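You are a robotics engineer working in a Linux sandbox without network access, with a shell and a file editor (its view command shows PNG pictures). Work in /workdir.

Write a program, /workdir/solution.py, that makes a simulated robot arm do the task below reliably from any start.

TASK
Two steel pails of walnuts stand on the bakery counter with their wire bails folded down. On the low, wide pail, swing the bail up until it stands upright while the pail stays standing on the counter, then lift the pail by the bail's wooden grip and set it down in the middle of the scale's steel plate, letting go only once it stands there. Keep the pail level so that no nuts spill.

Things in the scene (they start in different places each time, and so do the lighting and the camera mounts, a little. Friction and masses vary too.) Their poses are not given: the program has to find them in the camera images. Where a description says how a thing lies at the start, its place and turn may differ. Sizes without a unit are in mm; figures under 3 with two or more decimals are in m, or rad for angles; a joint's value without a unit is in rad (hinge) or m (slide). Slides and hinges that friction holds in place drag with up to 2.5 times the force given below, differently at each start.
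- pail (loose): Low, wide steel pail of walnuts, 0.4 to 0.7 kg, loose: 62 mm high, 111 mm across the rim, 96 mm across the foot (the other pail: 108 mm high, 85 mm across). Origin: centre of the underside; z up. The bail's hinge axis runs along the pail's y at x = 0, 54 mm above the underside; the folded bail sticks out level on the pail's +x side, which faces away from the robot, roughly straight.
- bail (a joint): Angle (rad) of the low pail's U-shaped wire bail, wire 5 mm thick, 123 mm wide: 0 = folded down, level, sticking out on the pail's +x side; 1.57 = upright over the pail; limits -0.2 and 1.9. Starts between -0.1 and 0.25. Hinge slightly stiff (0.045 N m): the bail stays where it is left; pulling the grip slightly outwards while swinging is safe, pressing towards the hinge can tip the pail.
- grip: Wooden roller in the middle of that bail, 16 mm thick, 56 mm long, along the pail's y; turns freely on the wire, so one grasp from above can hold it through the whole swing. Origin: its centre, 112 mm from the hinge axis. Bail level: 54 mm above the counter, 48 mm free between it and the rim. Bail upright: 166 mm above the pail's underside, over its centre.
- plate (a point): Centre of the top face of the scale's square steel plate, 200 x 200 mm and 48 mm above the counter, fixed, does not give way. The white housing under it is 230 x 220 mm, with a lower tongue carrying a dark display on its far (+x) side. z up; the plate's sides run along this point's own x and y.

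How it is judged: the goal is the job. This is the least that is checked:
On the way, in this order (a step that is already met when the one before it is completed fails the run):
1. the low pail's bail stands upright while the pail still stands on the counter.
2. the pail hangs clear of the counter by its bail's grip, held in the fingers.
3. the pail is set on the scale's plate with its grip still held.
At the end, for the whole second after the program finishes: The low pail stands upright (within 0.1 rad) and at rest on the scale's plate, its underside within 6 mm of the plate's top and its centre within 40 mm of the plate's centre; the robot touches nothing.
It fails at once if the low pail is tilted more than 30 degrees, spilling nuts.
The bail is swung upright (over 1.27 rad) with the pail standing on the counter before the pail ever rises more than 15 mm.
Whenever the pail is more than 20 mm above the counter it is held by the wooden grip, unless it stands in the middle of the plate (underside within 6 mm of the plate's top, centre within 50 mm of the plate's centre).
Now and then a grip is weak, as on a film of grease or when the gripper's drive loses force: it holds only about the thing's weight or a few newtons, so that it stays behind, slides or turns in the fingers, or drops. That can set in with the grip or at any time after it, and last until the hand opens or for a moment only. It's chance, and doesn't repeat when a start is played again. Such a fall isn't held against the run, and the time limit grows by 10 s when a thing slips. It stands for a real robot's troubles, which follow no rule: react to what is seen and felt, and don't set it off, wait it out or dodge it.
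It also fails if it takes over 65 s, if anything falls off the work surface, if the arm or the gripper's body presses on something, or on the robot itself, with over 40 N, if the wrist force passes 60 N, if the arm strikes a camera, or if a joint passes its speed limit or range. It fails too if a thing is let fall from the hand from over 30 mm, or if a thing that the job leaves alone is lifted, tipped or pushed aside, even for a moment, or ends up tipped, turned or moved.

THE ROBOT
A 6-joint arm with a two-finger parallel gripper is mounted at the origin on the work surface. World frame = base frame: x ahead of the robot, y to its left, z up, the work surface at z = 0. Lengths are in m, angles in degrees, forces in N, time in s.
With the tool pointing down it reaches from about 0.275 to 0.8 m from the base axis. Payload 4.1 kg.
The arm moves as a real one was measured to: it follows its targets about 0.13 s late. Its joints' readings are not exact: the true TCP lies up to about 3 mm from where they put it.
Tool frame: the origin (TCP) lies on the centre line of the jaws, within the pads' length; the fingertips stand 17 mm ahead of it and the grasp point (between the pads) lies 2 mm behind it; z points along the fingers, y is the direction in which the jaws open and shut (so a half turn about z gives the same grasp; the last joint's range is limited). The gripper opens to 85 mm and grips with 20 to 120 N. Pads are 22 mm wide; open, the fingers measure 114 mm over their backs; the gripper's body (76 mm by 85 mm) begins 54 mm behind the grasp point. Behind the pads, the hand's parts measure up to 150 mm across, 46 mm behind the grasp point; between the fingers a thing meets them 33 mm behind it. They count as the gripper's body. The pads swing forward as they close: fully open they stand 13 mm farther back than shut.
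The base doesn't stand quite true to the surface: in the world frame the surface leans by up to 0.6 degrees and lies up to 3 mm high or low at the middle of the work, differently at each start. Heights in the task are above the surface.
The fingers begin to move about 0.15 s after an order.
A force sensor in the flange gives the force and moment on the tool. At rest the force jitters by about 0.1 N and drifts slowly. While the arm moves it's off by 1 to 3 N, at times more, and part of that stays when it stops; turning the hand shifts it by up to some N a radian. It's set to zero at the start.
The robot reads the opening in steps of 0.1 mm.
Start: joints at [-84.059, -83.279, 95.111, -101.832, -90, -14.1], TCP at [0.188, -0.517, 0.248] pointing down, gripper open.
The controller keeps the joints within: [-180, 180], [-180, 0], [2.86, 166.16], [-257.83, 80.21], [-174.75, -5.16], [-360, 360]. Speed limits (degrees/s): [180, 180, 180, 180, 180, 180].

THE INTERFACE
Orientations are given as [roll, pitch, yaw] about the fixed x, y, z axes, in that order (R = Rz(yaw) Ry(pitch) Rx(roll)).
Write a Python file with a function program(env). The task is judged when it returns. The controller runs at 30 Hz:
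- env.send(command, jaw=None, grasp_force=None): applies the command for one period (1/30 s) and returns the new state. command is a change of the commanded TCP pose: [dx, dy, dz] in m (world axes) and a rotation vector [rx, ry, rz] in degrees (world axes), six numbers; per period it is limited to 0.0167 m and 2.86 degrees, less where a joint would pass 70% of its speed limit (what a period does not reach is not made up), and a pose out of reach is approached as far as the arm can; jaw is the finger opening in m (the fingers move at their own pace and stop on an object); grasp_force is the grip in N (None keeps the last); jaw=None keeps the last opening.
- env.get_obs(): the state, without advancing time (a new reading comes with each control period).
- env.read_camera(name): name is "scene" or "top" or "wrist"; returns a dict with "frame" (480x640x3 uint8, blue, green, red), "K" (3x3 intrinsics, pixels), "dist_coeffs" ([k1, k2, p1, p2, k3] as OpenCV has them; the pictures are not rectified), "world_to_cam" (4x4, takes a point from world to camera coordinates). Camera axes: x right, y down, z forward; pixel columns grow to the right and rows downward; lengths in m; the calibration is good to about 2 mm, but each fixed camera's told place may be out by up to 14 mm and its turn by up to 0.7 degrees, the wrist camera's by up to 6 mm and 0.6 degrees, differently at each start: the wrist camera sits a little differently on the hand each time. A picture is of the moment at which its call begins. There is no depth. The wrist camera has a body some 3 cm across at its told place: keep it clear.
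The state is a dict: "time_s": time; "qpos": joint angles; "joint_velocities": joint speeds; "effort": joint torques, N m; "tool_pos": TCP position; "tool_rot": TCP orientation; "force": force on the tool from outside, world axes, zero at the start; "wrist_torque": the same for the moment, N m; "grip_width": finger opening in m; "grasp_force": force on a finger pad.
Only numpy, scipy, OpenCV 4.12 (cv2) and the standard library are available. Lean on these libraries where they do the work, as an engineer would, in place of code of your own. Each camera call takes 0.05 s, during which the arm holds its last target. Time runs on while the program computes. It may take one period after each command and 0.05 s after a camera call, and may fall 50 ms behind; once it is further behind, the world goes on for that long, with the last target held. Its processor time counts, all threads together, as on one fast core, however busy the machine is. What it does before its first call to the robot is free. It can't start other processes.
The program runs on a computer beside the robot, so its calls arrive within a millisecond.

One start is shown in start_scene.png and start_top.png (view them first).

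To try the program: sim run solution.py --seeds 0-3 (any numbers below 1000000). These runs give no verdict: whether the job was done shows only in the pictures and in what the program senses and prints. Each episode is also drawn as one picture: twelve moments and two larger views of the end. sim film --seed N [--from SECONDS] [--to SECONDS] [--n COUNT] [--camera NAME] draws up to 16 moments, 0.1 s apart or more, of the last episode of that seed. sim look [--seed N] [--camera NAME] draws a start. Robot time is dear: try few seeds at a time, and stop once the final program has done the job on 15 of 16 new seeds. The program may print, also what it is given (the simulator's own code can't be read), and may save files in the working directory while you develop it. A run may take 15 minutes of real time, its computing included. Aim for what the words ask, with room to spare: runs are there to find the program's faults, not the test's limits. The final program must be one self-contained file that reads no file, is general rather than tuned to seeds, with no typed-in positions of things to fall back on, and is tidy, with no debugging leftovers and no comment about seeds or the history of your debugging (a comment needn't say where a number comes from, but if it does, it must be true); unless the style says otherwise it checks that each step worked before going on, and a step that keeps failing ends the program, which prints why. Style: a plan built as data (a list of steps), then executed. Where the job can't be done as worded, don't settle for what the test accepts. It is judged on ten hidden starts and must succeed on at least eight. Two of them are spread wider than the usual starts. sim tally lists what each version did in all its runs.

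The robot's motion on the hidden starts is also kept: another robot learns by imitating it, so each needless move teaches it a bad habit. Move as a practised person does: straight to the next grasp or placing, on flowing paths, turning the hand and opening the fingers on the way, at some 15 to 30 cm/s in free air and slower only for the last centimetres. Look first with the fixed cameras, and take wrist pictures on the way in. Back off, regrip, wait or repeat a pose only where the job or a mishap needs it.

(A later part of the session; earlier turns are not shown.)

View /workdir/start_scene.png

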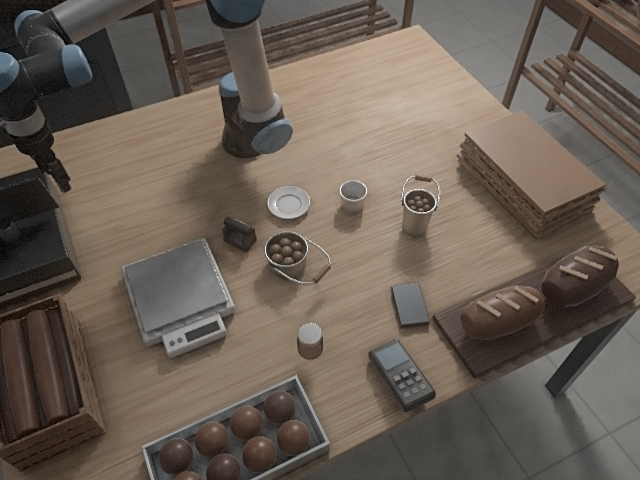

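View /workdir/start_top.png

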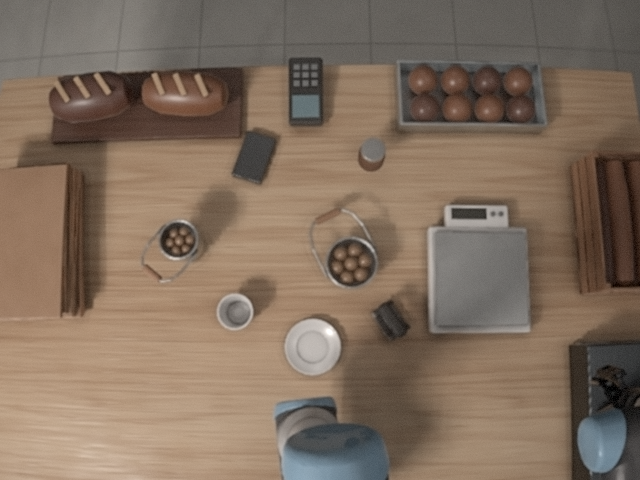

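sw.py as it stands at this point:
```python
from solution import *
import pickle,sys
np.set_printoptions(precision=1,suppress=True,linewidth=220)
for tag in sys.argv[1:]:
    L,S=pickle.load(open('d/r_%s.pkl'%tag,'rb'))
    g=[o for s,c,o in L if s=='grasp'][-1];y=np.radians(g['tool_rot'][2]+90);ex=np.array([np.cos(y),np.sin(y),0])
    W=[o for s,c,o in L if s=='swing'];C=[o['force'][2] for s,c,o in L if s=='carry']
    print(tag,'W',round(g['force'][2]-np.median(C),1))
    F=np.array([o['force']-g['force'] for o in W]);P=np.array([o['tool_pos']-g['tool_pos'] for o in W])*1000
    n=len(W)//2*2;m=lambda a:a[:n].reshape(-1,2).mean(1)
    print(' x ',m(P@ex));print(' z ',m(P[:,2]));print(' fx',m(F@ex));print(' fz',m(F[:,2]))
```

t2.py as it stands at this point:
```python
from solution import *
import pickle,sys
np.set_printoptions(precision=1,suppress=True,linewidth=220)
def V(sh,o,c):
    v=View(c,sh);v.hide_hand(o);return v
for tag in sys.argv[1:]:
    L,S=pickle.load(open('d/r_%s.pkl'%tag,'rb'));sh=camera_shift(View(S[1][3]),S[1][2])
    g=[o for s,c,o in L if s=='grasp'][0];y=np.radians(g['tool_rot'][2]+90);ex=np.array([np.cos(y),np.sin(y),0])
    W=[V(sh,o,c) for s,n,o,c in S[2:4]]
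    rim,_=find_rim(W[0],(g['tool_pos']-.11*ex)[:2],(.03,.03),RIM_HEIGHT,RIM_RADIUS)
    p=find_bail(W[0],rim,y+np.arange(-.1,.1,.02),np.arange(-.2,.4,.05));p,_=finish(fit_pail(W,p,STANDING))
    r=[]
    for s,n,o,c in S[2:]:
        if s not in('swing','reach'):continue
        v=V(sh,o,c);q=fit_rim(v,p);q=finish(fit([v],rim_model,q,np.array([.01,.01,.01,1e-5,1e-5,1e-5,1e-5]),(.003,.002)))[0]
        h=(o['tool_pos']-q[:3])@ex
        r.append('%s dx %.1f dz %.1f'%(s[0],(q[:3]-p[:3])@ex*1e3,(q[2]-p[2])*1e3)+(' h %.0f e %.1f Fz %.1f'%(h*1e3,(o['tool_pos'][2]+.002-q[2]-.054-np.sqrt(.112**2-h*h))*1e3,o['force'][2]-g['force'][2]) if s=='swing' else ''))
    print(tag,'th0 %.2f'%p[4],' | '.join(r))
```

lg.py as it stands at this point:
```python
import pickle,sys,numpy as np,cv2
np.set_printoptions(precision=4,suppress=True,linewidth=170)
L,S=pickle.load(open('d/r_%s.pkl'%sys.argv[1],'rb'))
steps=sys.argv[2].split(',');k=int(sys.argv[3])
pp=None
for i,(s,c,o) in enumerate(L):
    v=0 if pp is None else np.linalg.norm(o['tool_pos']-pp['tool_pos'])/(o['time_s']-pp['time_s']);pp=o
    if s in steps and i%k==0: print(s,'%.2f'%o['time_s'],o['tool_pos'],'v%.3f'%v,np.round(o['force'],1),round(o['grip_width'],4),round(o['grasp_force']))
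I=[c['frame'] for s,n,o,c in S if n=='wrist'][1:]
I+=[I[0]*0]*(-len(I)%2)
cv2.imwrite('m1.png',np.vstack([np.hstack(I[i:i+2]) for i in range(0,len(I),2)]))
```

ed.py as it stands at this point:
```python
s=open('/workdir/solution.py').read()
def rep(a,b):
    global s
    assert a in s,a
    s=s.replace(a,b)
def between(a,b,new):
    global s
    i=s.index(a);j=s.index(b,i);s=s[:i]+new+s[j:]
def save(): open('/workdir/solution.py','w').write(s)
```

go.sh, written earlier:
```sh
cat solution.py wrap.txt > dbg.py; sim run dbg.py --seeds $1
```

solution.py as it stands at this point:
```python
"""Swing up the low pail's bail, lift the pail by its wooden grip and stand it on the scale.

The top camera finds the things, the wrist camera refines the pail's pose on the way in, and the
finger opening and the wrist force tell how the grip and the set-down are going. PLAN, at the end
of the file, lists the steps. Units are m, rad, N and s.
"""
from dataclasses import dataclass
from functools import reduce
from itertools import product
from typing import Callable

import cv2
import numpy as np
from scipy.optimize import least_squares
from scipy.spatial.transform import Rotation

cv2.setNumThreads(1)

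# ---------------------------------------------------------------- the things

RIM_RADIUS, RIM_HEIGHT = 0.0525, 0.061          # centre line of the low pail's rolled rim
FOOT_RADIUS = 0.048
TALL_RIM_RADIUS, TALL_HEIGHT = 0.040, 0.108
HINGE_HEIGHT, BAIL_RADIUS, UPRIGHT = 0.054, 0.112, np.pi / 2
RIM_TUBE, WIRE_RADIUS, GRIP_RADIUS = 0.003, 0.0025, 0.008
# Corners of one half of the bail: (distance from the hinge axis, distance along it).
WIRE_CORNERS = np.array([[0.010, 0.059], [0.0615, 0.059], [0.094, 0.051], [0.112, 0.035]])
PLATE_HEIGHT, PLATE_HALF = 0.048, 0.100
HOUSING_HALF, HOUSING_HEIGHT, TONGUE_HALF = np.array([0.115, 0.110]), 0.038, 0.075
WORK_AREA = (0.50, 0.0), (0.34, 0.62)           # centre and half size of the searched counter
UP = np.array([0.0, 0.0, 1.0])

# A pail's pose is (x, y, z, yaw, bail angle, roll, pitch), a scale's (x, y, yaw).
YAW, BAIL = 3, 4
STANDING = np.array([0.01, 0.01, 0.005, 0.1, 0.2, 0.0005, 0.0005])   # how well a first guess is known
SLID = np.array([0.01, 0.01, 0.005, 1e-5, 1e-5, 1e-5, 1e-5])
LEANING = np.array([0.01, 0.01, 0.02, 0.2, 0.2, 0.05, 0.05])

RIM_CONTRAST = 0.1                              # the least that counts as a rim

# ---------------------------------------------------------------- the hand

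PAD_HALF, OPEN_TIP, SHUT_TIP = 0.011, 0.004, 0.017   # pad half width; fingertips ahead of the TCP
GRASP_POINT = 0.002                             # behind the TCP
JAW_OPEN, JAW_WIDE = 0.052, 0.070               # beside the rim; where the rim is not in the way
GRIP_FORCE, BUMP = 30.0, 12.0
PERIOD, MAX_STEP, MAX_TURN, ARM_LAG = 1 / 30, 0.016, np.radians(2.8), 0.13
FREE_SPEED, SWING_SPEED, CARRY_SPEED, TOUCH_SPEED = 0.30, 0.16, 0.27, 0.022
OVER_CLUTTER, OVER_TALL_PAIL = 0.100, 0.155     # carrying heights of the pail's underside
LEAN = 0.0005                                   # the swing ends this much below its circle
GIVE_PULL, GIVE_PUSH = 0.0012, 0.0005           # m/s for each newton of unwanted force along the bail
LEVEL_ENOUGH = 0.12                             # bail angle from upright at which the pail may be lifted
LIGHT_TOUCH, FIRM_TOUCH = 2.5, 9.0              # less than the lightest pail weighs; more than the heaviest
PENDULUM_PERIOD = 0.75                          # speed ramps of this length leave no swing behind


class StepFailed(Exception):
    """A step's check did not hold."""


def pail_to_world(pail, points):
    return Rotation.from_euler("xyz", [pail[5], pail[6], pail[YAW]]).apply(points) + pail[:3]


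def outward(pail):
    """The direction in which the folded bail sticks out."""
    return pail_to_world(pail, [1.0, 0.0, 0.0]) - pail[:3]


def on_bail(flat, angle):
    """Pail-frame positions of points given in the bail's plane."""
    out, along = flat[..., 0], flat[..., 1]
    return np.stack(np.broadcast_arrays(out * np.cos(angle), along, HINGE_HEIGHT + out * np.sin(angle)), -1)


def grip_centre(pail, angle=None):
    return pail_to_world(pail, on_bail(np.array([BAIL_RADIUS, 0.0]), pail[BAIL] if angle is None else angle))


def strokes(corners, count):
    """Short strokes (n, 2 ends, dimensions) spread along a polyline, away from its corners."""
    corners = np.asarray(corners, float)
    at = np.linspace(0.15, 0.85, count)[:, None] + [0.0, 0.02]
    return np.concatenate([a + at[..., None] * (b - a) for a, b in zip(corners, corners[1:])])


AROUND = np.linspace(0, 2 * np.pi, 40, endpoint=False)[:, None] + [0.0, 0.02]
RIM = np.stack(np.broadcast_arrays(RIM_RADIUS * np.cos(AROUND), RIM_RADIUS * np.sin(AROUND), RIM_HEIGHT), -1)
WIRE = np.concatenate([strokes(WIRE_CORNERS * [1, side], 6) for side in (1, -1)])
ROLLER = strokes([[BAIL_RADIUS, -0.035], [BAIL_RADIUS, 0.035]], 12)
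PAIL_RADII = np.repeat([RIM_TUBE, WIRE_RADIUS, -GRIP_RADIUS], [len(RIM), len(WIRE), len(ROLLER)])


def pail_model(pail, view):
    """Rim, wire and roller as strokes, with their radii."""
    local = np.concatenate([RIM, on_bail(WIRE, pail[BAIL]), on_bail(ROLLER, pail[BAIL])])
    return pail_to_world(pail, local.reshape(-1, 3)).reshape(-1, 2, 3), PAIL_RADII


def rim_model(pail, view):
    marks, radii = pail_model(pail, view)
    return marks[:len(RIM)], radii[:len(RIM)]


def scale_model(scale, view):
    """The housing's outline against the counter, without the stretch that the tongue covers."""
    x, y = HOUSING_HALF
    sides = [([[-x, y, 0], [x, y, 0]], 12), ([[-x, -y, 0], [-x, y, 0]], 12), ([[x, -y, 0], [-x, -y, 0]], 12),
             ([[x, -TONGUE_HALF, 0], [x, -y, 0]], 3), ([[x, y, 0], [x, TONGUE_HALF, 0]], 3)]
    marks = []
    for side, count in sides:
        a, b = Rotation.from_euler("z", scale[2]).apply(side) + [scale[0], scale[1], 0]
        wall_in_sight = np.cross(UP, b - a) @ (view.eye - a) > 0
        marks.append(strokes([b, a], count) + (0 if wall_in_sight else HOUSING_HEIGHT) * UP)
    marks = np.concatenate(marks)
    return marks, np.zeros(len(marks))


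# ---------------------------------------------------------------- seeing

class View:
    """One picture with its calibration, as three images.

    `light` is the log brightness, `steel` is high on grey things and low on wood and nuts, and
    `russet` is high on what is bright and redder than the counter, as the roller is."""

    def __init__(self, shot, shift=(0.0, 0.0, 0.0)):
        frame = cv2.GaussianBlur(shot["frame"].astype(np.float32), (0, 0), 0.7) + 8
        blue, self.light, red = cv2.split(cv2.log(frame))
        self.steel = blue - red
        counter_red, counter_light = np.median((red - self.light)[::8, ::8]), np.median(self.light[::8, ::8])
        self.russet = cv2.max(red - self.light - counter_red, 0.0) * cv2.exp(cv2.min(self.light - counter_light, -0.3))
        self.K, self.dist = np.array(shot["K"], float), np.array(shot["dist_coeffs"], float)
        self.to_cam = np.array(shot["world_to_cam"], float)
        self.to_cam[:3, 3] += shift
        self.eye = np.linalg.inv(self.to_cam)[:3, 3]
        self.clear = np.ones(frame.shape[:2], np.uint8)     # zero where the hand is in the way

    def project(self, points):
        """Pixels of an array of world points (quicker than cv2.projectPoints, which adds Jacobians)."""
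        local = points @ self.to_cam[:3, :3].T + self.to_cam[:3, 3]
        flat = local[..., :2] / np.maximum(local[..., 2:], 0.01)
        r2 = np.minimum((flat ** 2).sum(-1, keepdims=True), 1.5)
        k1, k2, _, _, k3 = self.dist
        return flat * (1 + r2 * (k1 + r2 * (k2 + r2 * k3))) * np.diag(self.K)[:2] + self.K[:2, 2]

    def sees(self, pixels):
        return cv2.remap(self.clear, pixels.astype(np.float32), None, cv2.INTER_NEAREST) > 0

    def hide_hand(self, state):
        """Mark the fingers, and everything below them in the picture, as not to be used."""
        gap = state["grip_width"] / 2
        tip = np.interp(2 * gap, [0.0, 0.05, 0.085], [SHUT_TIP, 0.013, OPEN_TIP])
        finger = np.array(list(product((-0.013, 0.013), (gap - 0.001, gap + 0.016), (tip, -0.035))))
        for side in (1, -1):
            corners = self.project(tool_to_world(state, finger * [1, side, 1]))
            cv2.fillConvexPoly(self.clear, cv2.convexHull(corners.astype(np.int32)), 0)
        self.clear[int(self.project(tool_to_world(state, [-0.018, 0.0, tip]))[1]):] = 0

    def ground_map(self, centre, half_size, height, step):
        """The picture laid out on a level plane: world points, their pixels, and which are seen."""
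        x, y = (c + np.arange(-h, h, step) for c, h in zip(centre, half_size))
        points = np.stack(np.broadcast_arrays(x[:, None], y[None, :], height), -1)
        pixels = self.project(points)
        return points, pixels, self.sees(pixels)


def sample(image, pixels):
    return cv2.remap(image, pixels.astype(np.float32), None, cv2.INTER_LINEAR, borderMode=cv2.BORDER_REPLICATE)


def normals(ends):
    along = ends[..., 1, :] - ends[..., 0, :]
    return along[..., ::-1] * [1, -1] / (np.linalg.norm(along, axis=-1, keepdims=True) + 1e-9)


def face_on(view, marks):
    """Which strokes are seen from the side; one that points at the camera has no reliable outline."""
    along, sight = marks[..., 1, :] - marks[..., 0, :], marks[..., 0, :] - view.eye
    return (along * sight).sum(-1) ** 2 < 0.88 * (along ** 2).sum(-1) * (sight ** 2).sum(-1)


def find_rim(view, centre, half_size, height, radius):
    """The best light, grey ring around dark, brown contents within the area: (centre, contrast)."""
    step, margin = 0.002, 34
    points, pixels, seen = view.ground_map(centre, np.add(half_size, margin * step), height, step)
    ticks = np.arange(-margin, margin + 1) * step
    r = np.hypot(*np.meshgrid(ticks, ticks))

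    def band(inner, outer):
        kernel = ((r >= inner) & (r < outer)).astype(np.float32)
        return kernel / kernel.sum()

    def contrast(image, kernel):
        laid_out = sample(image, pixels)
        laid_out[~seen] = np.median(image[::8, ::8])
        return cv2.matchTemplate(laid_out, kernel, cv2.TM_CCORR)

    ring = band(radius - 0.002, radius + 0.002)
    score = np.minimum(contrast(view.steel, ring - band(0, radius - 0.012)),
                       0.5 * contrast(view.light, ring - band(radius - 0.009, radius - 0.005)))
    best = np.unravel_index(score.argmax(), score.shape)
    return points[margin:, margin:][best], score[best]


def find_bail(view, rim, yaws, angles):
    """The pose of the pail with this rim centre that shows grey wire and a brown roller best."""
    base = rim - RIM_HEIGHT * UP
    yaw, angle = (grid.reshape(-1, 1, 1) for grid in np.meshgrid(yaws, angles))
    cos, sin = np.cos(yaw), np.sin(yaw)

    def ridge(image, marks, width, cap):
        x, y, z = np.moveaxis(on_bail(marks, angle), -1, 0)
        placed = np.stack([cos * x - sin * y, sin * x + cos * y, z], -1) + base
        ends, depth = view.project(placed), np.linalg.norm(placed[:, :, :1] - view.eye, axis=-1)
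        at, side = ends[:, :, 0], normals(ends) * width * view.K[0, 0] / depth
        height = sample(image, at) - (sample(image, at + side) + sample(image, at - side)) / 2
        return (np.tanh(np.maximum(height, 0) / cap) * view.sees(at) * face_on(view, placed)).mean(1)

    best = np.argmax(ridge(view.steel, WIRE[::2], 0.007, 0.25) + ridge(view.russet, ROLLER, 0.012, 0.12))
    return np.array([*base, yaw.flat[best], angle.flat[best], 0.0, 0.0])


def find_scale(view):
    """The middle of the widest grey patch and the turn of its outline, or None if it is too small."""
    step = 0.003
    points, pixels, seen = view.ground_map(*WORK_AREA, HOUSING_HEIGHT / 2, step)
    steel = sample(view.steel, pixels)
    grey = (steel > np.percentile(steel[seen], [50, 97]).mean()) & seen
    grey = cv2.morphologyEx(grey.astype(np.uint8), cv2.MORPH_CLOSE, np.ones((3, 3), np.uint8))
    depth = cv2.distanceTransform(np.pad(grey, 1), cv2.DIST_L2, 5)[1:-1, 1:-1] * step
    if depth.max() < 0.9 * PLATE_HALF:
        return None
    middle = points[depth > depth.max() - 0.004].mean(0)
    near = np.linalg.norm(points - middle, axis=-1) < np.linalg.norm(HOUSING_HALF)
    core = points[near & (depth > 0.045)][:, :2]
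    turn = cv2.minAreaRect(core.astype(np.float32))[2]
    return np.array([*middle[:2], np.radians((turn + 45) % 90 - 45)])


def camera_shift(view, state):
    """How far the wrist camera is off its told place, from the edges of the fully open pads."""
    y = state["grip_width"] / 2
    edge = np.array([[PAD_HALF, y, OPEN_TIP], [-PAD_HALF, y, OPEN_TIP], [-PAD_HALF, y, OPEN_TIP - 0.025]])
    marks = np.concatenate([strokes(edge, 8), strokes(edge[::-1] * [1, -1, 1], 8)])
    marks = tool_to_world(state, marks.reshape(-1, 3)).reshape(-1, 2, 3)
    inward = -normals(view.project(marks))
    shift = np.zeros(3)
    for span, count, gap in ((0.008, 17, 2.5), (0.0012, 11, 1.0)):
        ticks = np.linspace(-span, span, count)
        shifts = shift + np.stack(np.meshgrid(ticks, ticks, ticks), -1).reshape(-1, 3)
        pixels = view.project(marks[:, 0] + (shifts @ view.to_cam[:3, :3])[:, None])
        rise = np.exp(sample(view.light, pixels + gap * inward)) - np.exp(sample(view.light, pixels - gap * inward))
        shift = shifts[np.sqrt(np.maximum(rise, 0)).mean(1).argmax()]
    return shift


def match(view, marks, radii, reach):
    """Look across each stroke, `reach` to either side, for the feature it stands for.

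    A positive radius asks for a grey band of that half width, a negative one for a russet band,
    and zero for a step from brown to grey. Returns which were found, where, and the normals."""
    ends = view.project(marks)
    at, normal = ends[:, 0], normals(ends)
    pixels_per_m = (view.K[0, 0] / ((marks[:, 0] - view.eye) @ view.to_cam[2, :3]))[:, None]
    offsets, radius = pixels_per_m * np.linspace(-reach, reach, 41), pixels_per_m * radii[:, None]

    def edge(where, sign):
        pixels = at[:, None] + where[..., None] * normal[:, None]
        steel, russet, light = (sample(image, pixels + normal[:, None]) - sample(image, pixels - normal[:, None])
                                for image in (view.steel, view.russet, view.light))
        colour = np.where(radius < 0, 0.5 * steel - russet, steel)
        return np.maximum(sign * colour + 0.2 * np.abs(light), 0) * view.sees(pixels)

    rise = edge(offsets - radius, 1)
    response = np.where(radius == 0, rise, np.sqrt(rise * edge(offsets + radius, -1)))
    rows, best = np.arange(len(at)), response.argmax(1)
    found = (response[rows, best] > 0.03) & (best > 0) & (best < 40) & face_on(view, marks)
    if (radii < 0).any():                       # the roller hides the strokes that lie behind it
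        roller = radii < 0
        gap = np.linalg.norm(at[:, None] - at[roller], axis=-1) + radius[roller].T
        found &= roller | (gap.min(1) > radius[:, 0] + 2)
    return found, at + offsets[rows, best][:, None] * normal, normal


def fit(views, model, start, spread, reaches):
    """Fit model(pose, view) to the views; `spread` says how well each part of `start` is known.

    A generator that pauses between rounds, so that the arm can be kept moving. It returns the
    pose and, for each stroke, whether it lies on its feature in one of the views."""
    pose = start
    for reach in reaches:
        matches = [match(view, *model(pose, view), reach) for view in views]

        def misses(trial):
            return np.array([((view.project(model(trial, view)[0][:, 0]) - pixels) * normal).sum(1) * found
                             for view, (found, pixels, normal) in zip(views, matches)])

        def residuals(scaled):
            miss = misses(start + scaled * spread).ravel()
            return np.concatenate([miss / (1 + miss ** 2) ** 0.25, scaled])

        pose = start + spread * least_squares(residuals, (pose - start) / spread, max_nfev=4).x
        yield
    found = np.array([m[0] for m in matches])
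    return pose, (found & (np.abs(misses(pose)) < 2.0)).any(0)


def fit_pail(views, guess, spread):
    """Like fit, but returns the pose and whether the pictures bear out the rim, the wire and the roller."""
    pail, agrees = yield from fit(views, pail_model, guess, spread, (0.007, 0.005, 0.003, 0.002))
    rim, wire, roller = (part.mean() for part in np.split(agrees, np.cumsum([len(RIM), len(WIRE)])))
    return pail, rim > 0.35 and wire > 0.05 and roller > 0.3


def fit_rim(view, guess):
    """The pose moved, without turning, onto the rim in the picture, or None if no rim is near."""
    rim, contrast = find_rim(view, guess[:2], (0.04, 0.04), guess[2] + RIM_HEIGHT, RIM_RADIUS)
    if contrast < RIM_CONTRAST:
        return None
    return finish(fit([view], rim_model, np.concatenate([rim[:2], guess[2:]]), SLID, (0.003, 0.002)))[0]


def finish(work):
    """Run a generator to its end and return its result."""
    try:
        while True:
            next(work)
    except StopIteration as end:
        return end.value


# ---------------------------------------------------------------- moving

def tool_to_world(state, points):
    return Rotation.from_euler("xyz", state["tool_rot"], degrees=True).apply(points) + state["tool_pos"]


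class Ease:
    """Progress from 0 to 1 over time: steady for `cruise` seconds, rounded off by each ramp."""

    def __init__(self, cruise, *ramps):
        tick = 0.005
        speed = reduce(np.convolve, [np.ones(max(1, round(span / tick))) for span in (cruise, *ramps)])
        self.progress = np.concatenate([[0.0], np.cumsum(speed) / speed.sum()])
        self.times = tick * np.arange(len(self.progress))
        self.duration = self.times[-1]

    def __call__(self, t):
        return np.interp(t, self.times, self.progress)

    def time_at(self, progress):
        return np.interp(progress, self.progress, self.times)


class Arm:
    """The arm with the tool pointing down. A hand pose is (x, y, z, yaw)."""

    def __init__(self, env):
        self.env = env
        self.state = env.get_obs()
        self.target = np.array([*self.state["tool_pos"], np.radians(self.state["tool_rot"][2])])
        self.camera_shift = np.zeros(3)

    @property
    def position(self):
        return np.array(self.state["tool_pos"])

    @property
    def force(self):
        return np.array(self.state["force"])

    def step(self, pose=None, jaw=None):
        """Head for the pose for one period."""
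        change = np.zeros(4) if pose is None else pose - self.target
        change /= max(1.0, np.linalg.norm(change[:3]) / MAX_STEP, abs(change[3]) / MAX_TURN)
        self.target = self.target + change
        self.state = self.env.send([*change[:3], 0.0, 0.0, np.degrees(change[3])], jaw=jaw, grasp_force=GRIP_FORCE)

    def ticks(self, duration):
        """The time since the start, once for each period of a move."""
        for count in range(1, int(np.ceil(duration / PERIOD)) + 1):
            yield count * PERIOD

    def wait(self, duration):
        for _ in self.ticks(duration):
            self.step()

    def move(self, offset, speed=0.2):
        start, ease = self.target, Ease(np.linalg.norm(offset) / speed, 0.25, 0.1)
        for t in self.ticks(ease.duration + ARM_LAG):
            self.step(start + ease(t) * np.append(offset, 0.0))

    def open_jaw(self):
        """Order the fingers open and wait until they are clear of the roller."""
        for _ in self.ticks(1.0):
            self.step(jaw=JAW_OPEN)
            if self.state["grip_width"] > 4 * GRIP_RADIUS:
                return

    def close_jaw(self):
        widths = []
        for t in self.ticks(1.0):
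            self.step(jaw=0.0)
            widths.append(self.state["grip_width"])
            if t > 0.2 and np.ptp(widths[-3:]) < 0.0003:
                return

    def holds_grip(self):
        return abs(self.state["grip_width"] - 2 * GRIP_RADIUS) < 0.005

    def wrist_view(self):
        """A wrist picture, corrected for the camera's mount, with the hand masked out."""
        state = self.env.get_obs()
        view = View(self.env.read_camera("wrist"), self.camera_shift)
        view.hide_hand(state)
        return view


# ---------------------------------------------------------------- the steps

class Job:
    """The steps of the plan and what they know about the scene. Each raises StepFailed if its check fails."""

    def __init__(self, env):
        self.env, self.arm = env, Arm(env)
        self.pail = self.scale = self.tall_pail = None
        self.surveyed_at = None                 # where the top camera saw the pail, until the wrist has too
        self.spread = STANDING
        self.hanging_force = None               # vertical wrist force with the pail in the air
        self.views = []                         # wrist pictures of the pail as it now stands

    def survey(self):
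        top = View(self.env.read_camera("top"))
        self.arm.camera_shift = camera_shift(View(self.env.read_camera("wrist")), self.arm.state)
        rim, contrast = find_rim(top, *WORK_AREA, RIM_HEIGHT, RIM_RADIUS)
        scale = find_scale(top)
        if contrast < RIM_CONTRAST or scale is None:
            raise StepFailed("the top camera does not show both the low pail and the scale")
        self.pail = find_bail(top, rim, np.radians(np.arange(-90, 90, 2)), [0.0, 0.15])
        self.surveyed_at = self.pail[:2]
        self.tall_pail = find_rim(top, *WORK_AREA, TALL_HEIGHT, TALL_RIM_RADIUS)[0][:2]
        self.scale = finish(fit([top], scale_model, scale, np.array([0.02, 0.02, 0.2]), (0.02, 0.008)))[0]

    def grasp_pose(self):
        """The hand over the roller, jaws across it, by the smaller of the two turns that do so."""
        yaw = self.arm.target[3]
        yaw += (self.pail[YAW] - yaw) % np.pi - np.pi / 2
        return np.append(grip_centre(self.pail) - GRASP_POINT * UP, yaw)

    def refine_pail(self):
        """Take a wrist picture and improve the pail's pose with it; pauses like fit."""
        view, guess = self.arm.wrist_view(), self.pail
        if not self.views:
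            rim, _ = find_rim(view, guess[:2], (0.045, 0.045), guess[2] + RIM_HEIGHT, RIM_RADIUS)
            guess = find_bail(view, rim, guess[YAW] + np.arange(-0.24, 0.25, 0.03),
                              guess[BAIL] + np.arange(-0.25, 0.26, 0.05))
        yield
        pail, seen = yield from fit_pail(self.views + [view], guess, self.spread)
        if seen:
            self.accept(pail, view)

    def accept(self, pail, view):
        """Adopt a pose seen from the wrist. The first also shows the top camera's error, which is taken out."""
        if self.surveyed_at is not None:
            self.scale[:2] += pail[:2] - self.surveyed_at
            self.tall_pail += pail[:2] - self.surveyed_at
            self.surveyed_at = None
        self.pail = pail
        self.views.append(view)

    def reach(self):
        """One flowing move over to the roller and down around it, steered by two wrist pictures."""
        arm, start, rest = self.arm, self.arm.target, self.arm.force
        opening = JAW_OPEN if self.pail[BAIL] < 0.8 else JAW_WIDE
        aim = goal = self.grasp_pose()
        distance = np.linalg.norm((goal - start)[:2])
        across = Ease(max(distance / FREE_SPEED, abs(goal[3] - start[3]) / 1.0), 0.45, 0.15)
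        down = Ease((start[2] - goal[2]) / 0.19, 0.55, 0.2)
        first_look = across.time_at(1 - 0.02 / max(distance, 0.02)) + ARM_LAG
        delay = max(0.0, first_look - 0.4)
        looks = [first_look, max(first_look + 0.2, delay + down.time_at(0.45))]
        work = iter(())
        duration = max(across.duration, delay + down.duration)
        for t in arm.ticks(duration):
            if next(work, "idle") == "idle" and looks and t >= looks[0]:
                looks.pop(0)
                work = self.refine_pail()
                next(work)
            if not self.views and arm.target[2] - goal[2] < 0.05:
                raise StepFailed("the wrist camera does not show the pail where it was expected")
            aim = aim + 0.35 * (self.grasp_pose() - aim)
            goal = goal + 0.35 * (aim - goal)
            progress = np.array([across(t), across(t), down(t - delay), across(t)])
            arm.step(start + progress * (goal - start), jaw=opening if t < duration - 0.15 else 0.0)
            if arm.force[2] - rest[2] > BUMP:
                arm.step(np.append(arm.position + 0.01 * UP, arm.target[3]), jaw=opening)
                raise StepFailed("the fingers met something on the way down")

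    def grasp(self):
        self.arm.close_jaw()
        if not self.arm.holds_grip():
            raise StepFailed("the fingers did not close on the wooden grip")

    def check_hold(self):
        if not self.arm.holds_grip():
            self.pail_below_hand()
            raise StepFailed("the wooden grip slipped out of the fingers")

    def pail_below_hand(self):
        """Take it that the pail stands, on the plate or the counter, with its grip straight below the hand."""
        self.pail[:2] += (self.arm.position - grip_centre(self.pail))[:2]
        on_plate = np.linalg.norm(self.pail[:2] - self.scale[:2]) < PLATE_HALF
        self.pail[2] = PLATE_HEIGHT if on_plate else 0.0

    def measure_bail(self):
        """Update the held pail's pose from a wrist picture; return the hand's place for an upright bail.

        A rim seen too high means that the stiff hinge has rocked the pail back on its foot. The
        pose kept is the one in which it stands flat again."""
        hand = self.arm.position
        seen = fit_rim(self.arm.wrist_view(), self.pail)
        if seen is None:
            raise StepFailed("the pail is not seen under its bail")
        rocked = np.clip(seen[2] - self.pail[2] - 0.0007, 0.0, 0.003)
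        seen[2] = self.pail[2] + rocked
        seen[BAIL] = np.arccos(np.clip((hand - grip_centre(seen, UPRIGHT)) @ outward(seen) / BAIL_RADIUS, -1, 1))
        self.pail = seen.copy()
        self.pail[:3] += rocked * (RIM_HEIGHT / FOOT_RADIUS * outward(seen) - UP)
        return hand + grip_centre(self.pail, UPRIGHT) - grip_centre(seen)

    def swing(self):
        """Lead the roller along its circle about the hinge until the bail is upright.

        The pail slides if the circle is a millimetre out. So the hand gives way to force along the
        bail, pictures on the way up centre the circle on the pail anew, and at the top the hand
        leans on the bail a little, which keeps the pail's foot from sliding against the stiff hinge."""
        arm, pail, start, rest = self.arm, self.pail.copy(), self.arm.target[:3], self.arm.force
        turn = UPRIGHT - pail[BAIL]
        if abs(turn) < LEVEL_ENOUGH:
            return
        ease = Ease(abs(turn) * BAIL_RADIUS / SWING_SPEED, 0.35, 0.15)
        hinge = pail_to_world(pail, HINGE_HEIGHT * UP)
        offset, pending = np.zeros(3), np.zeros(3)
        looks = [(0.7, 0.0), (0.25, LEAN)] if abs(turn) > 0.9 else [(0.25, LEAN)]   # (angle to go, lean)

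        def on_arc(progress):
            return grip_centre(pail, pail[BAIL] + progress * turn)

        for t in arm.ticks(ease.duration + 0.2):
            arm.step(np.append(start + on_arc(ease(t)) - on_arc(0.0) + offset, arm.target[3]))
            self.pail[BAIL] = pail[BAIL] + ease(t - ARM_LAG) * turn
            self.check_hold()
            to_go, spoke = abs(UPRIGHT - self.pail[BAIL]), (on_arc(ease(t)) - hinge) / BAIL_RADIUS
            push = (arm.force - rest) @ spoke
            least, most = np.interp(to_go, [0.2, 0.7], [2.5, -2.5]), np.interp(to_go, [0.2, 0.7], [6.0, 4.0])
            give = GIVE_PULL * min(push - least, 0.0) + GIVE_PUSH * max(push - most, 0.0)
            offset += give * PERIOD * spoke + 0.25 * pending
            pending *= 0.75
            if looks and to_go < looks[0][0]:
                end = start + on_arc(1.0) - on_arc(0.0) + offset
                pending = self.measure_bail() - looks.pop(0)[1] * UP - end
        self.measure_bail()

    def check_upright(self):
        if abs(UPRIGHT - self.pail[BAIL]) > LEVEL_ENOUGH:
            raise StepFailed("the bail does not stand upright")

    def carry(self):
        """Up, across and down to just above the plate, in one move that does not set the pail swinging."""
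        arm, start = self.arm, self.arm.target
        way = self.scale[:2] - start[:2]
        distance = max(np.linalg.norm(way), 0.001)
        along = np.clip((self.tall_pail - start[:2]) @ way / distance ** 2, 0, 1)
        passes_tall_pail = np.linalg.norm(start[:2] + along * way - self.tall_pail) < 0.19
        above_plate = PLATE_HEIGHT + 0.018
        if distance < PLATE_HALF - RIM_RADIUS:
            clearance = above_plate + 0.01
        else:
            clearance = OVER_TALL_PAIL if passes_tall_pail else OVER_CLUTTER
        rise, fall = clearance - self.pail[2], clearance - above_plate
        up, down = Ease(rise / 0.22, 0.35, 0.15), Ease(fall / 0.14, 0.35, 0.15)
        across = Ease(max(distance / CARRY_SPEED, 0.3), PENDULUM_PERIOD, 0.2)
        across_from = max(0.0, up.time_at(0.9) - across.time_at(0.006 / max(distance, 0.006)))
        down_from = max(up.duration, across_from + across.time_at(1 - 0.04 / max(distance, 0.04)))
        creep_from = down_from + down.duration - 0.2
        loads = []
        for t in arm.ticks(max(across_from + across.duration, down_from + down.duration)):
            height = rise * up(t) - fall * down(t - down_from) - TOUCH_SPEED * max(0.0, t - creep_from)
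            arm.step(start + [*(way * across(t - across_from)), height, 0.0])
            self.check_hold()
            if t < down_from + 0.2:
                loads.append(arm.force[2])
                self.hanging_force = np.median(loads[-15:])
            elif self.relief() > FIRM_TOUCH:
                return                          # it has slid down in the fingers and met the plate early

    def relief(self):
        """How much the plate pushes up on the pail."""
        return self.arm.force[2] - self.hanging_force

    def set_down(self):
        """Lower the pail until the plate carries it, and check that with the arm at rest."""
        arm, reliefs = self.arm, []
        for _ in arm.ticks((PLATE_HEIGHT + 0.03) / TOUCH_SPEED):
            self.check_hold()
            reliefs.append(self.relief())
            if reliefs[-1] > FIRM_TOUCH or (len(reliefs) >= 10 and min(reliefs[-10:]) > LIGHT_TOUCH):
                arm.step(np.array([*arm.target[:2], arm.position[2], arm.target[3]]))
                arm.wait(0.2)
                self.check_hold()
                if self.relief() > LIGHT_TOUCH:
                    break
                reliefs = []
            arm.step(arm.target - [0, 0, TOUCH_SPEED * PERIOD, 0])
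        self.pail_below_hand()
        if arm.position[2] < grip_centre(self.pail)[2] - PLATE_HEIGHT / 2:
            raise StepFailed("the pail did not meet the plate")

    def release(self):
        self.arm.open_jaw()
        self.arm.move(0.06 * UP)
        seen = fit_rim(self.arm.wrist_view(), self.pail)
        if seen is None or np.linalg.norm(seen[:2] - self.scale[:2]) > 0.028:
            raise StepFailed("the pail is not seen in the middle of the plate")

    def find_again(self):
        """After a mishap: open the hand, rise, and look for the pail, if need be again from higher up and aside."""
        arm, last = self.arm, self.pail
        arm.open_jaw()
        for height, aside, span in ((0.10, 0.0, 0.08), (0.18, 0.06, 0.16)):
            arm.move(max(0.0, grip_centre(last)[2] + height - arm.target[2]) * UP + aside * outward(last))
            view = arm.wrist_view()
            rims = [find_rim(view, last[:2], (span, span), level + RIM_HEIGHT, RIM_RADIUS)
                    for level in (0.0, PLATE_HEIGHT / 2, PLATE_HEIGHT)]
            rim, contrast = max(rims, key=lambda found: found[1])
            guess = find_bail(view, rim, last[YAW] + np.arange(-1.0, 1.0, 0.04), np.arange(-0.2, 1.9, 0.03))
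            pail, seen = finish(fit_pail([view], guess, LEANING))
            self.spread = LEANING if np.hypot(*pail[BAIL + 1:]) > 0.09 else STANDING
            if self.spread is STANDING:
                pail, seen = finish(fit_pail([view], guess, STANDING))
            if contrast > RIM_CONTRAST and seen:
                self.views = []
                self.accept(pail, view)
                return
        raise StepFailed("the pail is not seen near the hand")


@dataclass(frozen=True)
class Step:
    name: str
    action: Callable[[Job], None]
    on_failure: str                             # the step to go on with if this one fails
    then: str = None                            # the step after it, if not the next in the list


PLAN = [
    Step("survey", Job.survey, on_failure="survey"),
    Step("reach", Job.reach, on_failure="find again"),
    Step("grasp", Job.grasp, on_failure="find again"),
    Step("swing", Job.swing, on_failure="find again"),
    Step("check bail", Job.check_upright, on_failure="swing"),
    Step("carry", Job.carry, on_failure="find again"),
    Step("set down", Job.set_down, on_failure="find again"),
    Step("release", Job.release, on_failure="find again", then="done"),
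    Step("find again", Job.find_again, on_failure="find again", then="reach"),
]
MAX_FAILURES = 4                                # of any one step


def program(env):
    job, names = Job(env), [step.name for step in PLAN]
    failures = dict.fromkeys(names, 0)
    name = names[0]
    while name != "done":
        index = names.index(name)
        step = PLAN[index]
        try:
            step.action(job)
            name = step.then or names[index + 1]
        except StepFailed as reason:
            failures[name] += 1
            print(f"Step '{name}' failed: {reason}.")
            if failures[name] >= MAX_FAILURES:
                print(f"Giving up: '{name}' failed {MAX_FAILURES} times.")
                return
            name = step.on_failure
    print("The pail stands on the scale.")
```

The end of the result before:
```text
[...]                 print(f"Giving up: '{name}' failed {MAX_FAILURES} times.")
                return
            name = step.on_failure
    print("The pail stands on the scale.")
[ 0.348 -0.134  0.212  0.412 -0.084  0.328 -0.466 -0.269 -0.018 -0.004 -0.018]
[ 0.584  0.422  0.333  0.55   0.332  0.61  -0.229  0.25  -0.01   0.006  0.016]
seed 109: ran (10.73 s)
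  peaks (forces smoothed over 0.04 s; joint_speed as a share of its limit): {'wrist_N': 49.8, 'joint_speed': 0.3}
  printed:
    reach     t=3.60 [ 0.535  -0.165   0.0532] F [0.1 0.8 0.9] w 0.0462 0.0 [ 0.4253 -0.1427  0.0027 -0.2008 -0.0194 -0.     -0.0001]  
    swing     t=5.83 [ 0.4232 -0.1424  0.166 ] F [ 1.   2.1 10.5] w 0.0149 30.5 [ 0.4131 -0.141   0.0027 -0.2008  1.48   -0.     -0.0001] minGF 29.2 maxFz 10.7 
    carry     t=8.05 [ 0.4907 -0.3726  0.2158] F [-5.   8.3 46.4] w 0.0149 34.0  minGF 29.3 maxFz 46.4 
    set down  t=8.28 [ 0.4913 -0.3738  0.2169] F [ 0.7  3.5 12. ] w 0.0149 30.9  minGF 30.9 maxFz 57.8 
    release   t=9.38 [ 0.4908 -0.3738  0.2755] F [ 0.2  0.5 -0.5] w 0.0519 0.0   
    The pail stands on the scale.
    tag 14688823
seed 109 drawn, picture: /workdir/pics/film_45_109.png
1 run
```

```bash
cd /workdir; python3 sw.py 14688823 14463765; python3 t2.py 14688823 14463765 14633974 14632775 14639084 14635263 14601624 14617816; python3 lg.py 14688823 none 1
```

View /workdir/m1.png

```text
14688823 W 6.7
 x  [   0.    -0.    -0.1   -0.1   -0.2   -0.5   -1.3   -2.9   -5.4   -9.   -13.5  -18.9  -25.2  -32.2  -39.9  -52.9  -59.6  -68.7  -79.   -88.9 -102.  -106.5 -110.3 -112.8 -114.  -114.2 -114.2]
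 z  [  0.    0.1   0.5   2.    5.1  10.2  17.1  25.7  35.2  44.9  54.4  63.5  72.1  80.   87.3  96.9 100.8 105.2 109.2 112.2 114.7 115.  114.7 114.2 113.7 113.5 113.4]
 fx [ 0.3  0.8  0.9  1.8  0.9  1.9  1.8  1.1 -1.2  0.7  1.9  0.3  1.6  1.6  1.3  0.9  3.4  1.   0.4  1.  -0.   0.9  0.7  0.   0.8  1.5  0.8]
 fz [-0.4 -1.5 -2.4 -3.2 -3.7 -3.2 -4.1 -4.4 -3.5 -4.8 -3.4 -2.7 -3.1 -3.1 -2.7 -3.4 -3.7 -2.4 -3.6 -3.9 -2.8 -3.5 -3.7 -4.7 -0.3  5.8  8.8]
14463765 W 5.9
 x  [   0.    -0.    -0.1   -0.1   -0.2   -0.5   -1.3   -2.9   -5.4   -8.9  -13.4  -18.8  -25.1  -32.1  -39.9  -48.3  -57.3  -66.7  -76.5  -85.9  -98.5 -103.  -107.2 -110.3 -112.  -112.8 -113.1]
 z  [  0.    0.1   0.5   2.    5.1  10.2  17.1  25.7  35.2  44.9  54.5  63.6  72.1  80.1  87.4  93.8  99.5 104.2 108.  110.8 113.1 113.5 113.8 113.9 114.  114.  114. ]
 fx [-0.1  0.6  0.8  1.5  0.7 -0.2 -1.   1.6  0.8  0.5  1.5  1.2  1.1  2.   2.5  1.1  0.8  2.1  0.2 -0.1  0.9  1.1  1.1  0.8  1.3  1.3  1.4]
 fz [-0.1 -1.6 -2.  -2.3 -3.1 -3.3 -3.4 -4.  -2.7 -2.8 -1.7 -2.6 -1.9 -1.4 -2.6 -0.9 -0.9 -2.2 -2.1 -0.3 -0.4  2.1  5.4  5.2  5.5  6.2  6.5]
14688823 th0 -0.02 r dx -1.2 dz -2.7 | r dx -1.0 dz -1.4 | s dx -3.7 dz -3.1 h 74 e 5.8 Fz -2.0 | s dx -2.6 dz -0.2 h 23 e 1.5 Fz -3.3 | s dx -12.3 dz -0.1 h 10 e -0.1 Fz 9.6
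14463765 th0 -0.02 r dx -1.2 dz -2.7 | r dx -1.0 dz -1.4 | s dx -1.9 dz -1.0 h 26 e 1.1 Fz 0.6 | s dx -2.0 dz -0.3 h 1 e -0.0 Fz 6.9
14633974 th0 -0.03 r dx 0.1 dz -0.1 | r dx -1.6 dz -2.2 | s dx -1.9 dz -0.5 h 69 e 1.7 Fz 0.4 | s dx -1.7 dz 0.5 h 25 e 0.2 Fz -0.7 | s dx -1.6 dz 1.1 h 0 e -0.5 Fz 9.5
14632775 th0 -0.04 r dx -0.2 dz -0.9 | r dx -0.6 dz -0.7 | s dx -3.8 dz -0.5 h 71 e 3.2 Fz -0.3 | s dx -4.1 dz 0.3 h 27 e 1.7 Fz 0.3 | s dx -3.9 dz 0.2 h 0 e 1.7 Fz 10.0
14639084 th0 0.22 r dx 0.8 dz 0.9 | r dx -0.8 dz -0.9 | s dx -1.9 dz 1.0 h 71 e -0.5 Fz -3.4 | s dx 0.4 dz 1.1 h 21 e -2.2 Fz -2.8 | s dx 0.7 dz 1.1 h 0 e -2.9 Fz 9.4
14635263 th0 0.21 r dx -0.3 dz -0.2 | r dx 0.1 dz -0.2 | s dx -1.1 dz -0.2 h 68 e 0.5 Fz 0.2 | s dx -1.3 dz 0.3 h 25 e -0.4 Fz 2.2 | s dx -1.2 dz -0.8 h 0 e 0.6 Fz 7.9
14601624 th0 0.16 r dx -0.2 dz 0.2 | r dx 0.0 dz 0.0 | s dx 0.5 dz 3.1 h 66 e -4.5 Fz -1.4 | s dx 3.7 dz 3.0 h 24 e -6.4 Fz 0.2 | s dx 4.4 dz 1.3 h 3 e -5.3 Fz 13.2
14617816 th0 0.09 r dx -0.1 dz -0.2 | r dx 0.1 dz -0.1 | s dx -2.6 dz 2.7 h 71 e -1.3 Fz -0.3 | s dx -2.4 dz 1.4 h 24 e -1.4 Fz 2.3 | s dx -1.4 dz -0.8 h 0 e 0.1 Fz 8.8
```

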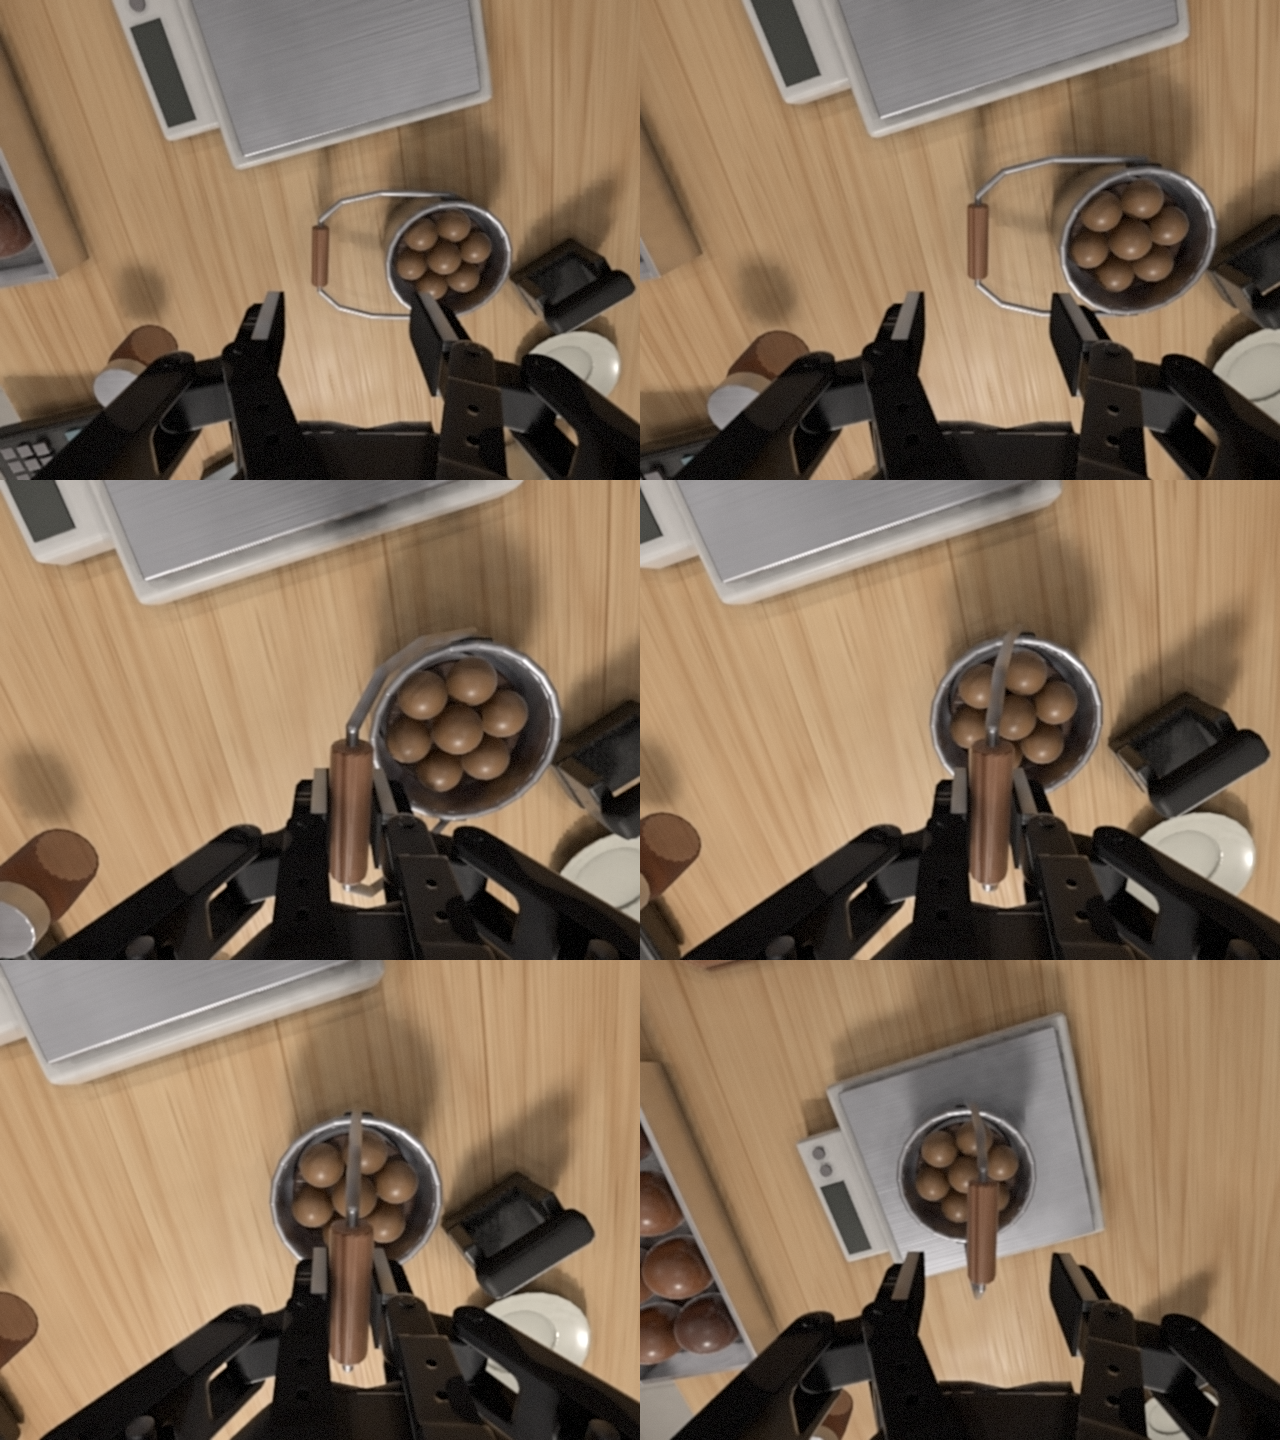

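```bash
cd /workdir; python3 - <<'E'
from ed import *
between("    def measure_bail","        seen[BAIL] = np.arccos",'''    def measure_bail(self, least_rocked=0.0):
        """Update the held pail's pose from a wrist picture; return the hand's place for an upright bail.

        A rim seen too high means that the stiff hinge has rocked the pail back on its foot. The
        pose kept is the one in which it stands flat again."""
        hand, view = self.arm.position, self.arm.wrist_view()
        seen = fit_rim(view, self.pail)
        if seen is None:
            raise StepFailed("the pail is not seen under its bail")
        rocked = np.clip(seen[2] - self.pail[2] - 0.0007, least_rocked, 0.003)
        sight = seen[:3] + RIM_HEIGHT * UP - view.eye
        seen[:3] += sight / sight[2] * (self.pail[2] + rocked - seen[2])
''')
rep("        offset, pending = np.zeros(3), np.zeros(3)\n","        offset, pending, steady_push = np.zeros(3), np.zeros(3), 0.0\n")
rep("        looks = [(0.7, 0.0), (0.25, LEAN)] if abs(turn) > 0.9 else [(0.25, LEAN)]   # (angle to go, lean)\n","        looks = [0.7, 0.25] if abs(turn) > 0.9 else [0.25]      # angles still to go\n")
between("            if looks and to_go","        self.measure_bail()\n\n",'''            steady_push += 0.25 * (push - steady_push)
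            if looks and to_go < looks[0]:
                looks.pop(0)
                if looks:
                    top = self.measure_bail()
                else:                           # near the top, a steady pull also shows that the pail is rocked
                    top = self.measure_bail(np.interp(steady_push, [-3.0, 0.0], [0.0012, 0.0])) - LEAN * UP
                pending = top - (start + on_arc(1.0) - on_arc(0.0) + offset)
''')
rep("LEAN = 0.0005 ","LEAN = 0.0004 ")
rep("above_plate = PLATE_HEIGHT + 0.018","above_plate = PLATE_HEIGHT + 0.027")
rep("clearance = above_plate + 0.01\n","clearance = above_plate + 0.003\n")
rep("TOUCH_SPEED * max(0.0, t - creep_from)","CREEP_SPEED * max(0.0, t - creep_from)")
rep("FREE_SPEED, SWING_SPEED, CARRY_SPEED, TOUCH_SPEED = 0.30, 0.16, 0.27, 0.022","FREE_SPEED, SWING_SPEED, CARRY_SPEED = 0.30, 0.16, 0.27\nCREEP_SPEED, TOUCH_SPEED = 0.038, 0.022         # over the last 27 mm down to the plate; at the very end")
rep("        for _ in arm.ticks((PLATE_HEIGHT + 0.03) / TOUCH_SPEED):","        for t in arm.ticks((PLATE_HEIGHT + 0.03) / TOUCH_SPEED):")
rep("            arm.step(arm.target - [0, 0, TOUCH_SPEED * PERIOD, 0])","            speed = np.interp(t, [0.1, 0.45], [CREEP_SPEED, TOUCH_SPEED])\n            arm.step(arm.target - [0, 0, speed * PERIOD, 0])")
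rep("GRIP_FORCE, BUMP = 30.0, 12.0","GRIP_FORCE = 30.0\nBUMP = 12.0                                     # upward force at which a reach is broken off")
rep('''        self.spread = STANDING
''','''        self.spread = STANDING                  # LEANING once the pail has been found tilted
''')
rep('''    def survey(self):
''','''    def survey(self):
        """Find both pails and the scale from above, and calibrate the wrist camera on the fingers."""
''')
rep('''        self.arm.open_jaw()
        self.arm.move(0.06''','''        """Let go, lift the fingers clear, and see that the pail stands where it should."""
        self.arm.open_jaw()
        self.arm.move(0.06''')
save()
E
(cat solution.py; echo "FAULTS=[]
_c=Job.carry
def _carry(j):
    j.pail[2]+=0.024;_c(j)
PLAN[5]=Step('carry',_carry,'find again')"; cat wrap.txt) > dbg2.py; sim run dbg2.py --seeds 109 | grep -v picture;  sh go.sh 118-123 "" | grep -E "seed.*ran|stopped|swing|reach|fail|tag|peaks|stands|set down"
```

```text
seed 109: ran (10.77 s)
  peaks (forces smoothed over 0.04 s; joint_speed as a share of its limit): {'wrist_N': 36.37, 'joint_speed': 0.3}
  printed:
    reach     t=3.60 [ 0.535  -0.165   0.0532] F [0.1 0.8 0.9] w 0.0462 0.0 [ 0.4253 -0.1427  0.0027 -0.2008 -0.0194 -0.     -0.0001]  
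    swing     t=5.83 [ 0.4257 -0.143   0.1663] F [ 2.6  1.8 12.2] w 0.0149 30.6 [ 0.42   -0.1427  0.0027 -0.2008  1.5199 -0.     -0.0001] minGF 29.2 maxFz 16.1 
    carry     t=8.08 [ 0.4907 -0.373   0.2165] F [-1.1  4.8 34.5] w 0.0149 33.3  minGF 29.2 maxFz 34.5 
    set down  t=8.32 [ 0.4912 -0.3737  0.2172] F [1.3 2.6 8.5] w 0.0149 30.5  minGF 30.5 maxFz 42.3 
    release   t=9.42 [ 0.4908 -0.3738  0.2762] F [ 0.2  1.  -0.2] w 0.0519 0.0   
    The pail stands on the scale.
    tag 14742008
1 run
seed 118: ran (12.4 s, 0.1 s of it while the program computed)
  peaks (forces smoothed over 0.04 s; joint_speed as a share of its limit): {'wrist_N': 11.85, 'joint_speed': 0.29}
    reach     t=4.17 [ 0.6375 -0.0527  0.0582] F [-0.2 -0.7  0.4] w 0.0462 0.0 [ 0.5311 -0.0186 -0.0008 -0.3107  0.0566  0.     -0.0001]  
    swing     t=6.33 [ 0.5296 -0.0183  0.1635] F [ 1.  -1.7  6.9] w 0.0149 29.9 [ 0.5297 -0.0182 -0.0008 -0.3107  1.5714  0.     -0.0001] minGF 29.2 maxFz 6.9 
    set down  t=9.95 [ 0.4411 -0.2669  0.2101] F [1.9 0.9 1.1] w 0.0149 30.0  minGF 29.3 maxFz 13.3 
    The pail stands on the scale.
    tag 14759929
seed 119: ran (15.4 s, 0.07 s of it while the program computed)
  peaks (forces smoothed over 0.04 s; joint_speed as a share of its limit): {'wrist_N': 15.03, 'joint_speed': 0.33}
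    reach     t=5.03 [0.6265 0.2792 0.0688] F [-1.3 -3.1  0.4] w 0.0506 0.0 [ 0.5325  0.3378  0.0001 -0.5571  0.1418 -0.      0.    ]  
    swing     t=7.17 [0.5319 0.3384 0.1643] F [-2.  -6.9 13.5] w 0.0149 30.7 [ 0.5313  0.3392  0.0001 -0.5571  1.5623 -0.      0.    ] minGF 29.1 maxFz 14.8 
    set down  t=12.95 [ 0.4549 -0.3497  0.2097] F [ 0.6 -1.7  2.4] w 0.0149 30.0  minGF 29.2 maxFz 14.0 
    The pail stands on the scale.
    tag 14765538
seed 120: ran (14.6 s)
  peaks (forces smoothed over 0.04 s; joint_speed as a share of its limit): {'wrist_N': 15.81, 'joint_speed': 0.3}
    reach     t=4.57 [0.5462 0.1758 0.046 ] F [ 0.1 -0.2 -0.5] w 0.0462 0.0 [ 0.4357  0.1935 -0.0065 -0.1591 -0.0015 -0.0001 -0.0001]  
    swing     t=6.77 [0.4297 0.1946 0.1608] F [ 1.3 -2.6 12.8] w 0.0149 30.3 [ 0.4286  0.1939 -0.0065 -0.1591  1.5512 -0.0001 -0.0001] minGF 29.2 maxFz 15.6 
    set down  t=12.15 [ 0.5592 -0.3454  0.2114] F [1.1 0.6 1.9] w 0.0149 30.0  minGF 29.3 maxFz 11.0 
    The pail stands on the scale.
    tag 14766522
seed 121: ran (14.77 s, 0.07 s of it while the program computed)
  peaks (forces smoothed over 0.04 s; joint_speed as a share of its limit): {'wrist_N': 14.04, 'joint_speed': 0.27}
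    reach     t=5.00 [0.5237 0.3185 0.0601] F [-0.8 -0.6  0.9] w 0.0506 0.0 [ 0.422   0.2725 -0.0011  0.4244  0.0743 -0.     -0.0001]  
    swing     t=7.20 [0.4178 0.2706 0.1653] F [ 0.5  1.4 12.6] w 0.0149 30.5 [ 0.4162  0.2704 -0.0011  0.4244  1.557  -0.     -0.0001] minGF 29.2 maxFz 15.1 
    set down  t=12.32 [ 0.4357 -0.2363  0.2119] F [-0.1 -0.8  2.4] w 0.0149 30.0  minGF 29.3 maxFz 15.0 
    The pail stands on the scale.
    tag 14766562
seed 122: ran (14.87 s, 0.07 s of it while the program computed)
  peaks (forces smoothed over 0.04 s; joint_speed as a share of its limit): {'wrist_N': 13.42, 'joint_speed': 0.37}
    reach     t=4.71 [0.6079 0.1693 0.0475] F [ 0.1 -1.1 -0.4] w 0.0462 0.0 [ 0.5302  0.2498 -0.0021 -0.8026 -0.0281 -0.0001 -0.    ]  
    swing     t=6.94 [0.5271 0.2535 0.1635] F [-1.2 -4.  11.3] w 0.0149 30.3 [ 0.5252  0.2553 -0.0021 -0.8026  1.5475 -0.0001 -0.    ] minGF 29.1 maxFz 14.0 
    set down  t=12.43 [ 0.4817 -0.3777  0.214 ] F [ 0.5 -1.2  2.4] w 0.0149 29.9  minGF 29.2 maxFz 15.7 
    The pail stands on the scale.
    tag 14779064
seed 123: ran (12.52 s, 0.05 s of it while the program computed)
  peaks (forces smoothed over 0.04 s; joint_speed as a share of its limit): {'wrist_N': 16.12, 'joint_speed': 0.31}
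    reach     t=4.22 [ 0.6252 -0.0618  0.0531] F [ 1.6 -0.5 -0.5] w 0.0462 0.0 [ 0.5243 -0.0134  0.0006 -0.4477 -0.001  -0.     -0.0001]  
    swing     t=6.42 [ 0.5213 -0.0119  0.1673] F [ 2.3 -1.9 13.2] w 0.0149 30.7 [ 0.5192 -0.0099  0.0006 -0.4477  1.5457 -0.     -0.0001] minGF 29.2 maxFz 15.8 
    set down  t=10.07 [ 0.4444 -0.3146  0.2148] F [ 3.  -0.7  0.9] w 0.0149 29.9  minGF 29.3 maxFz 12.0 
    The pail stands on the scale.
    tag 14781481
```

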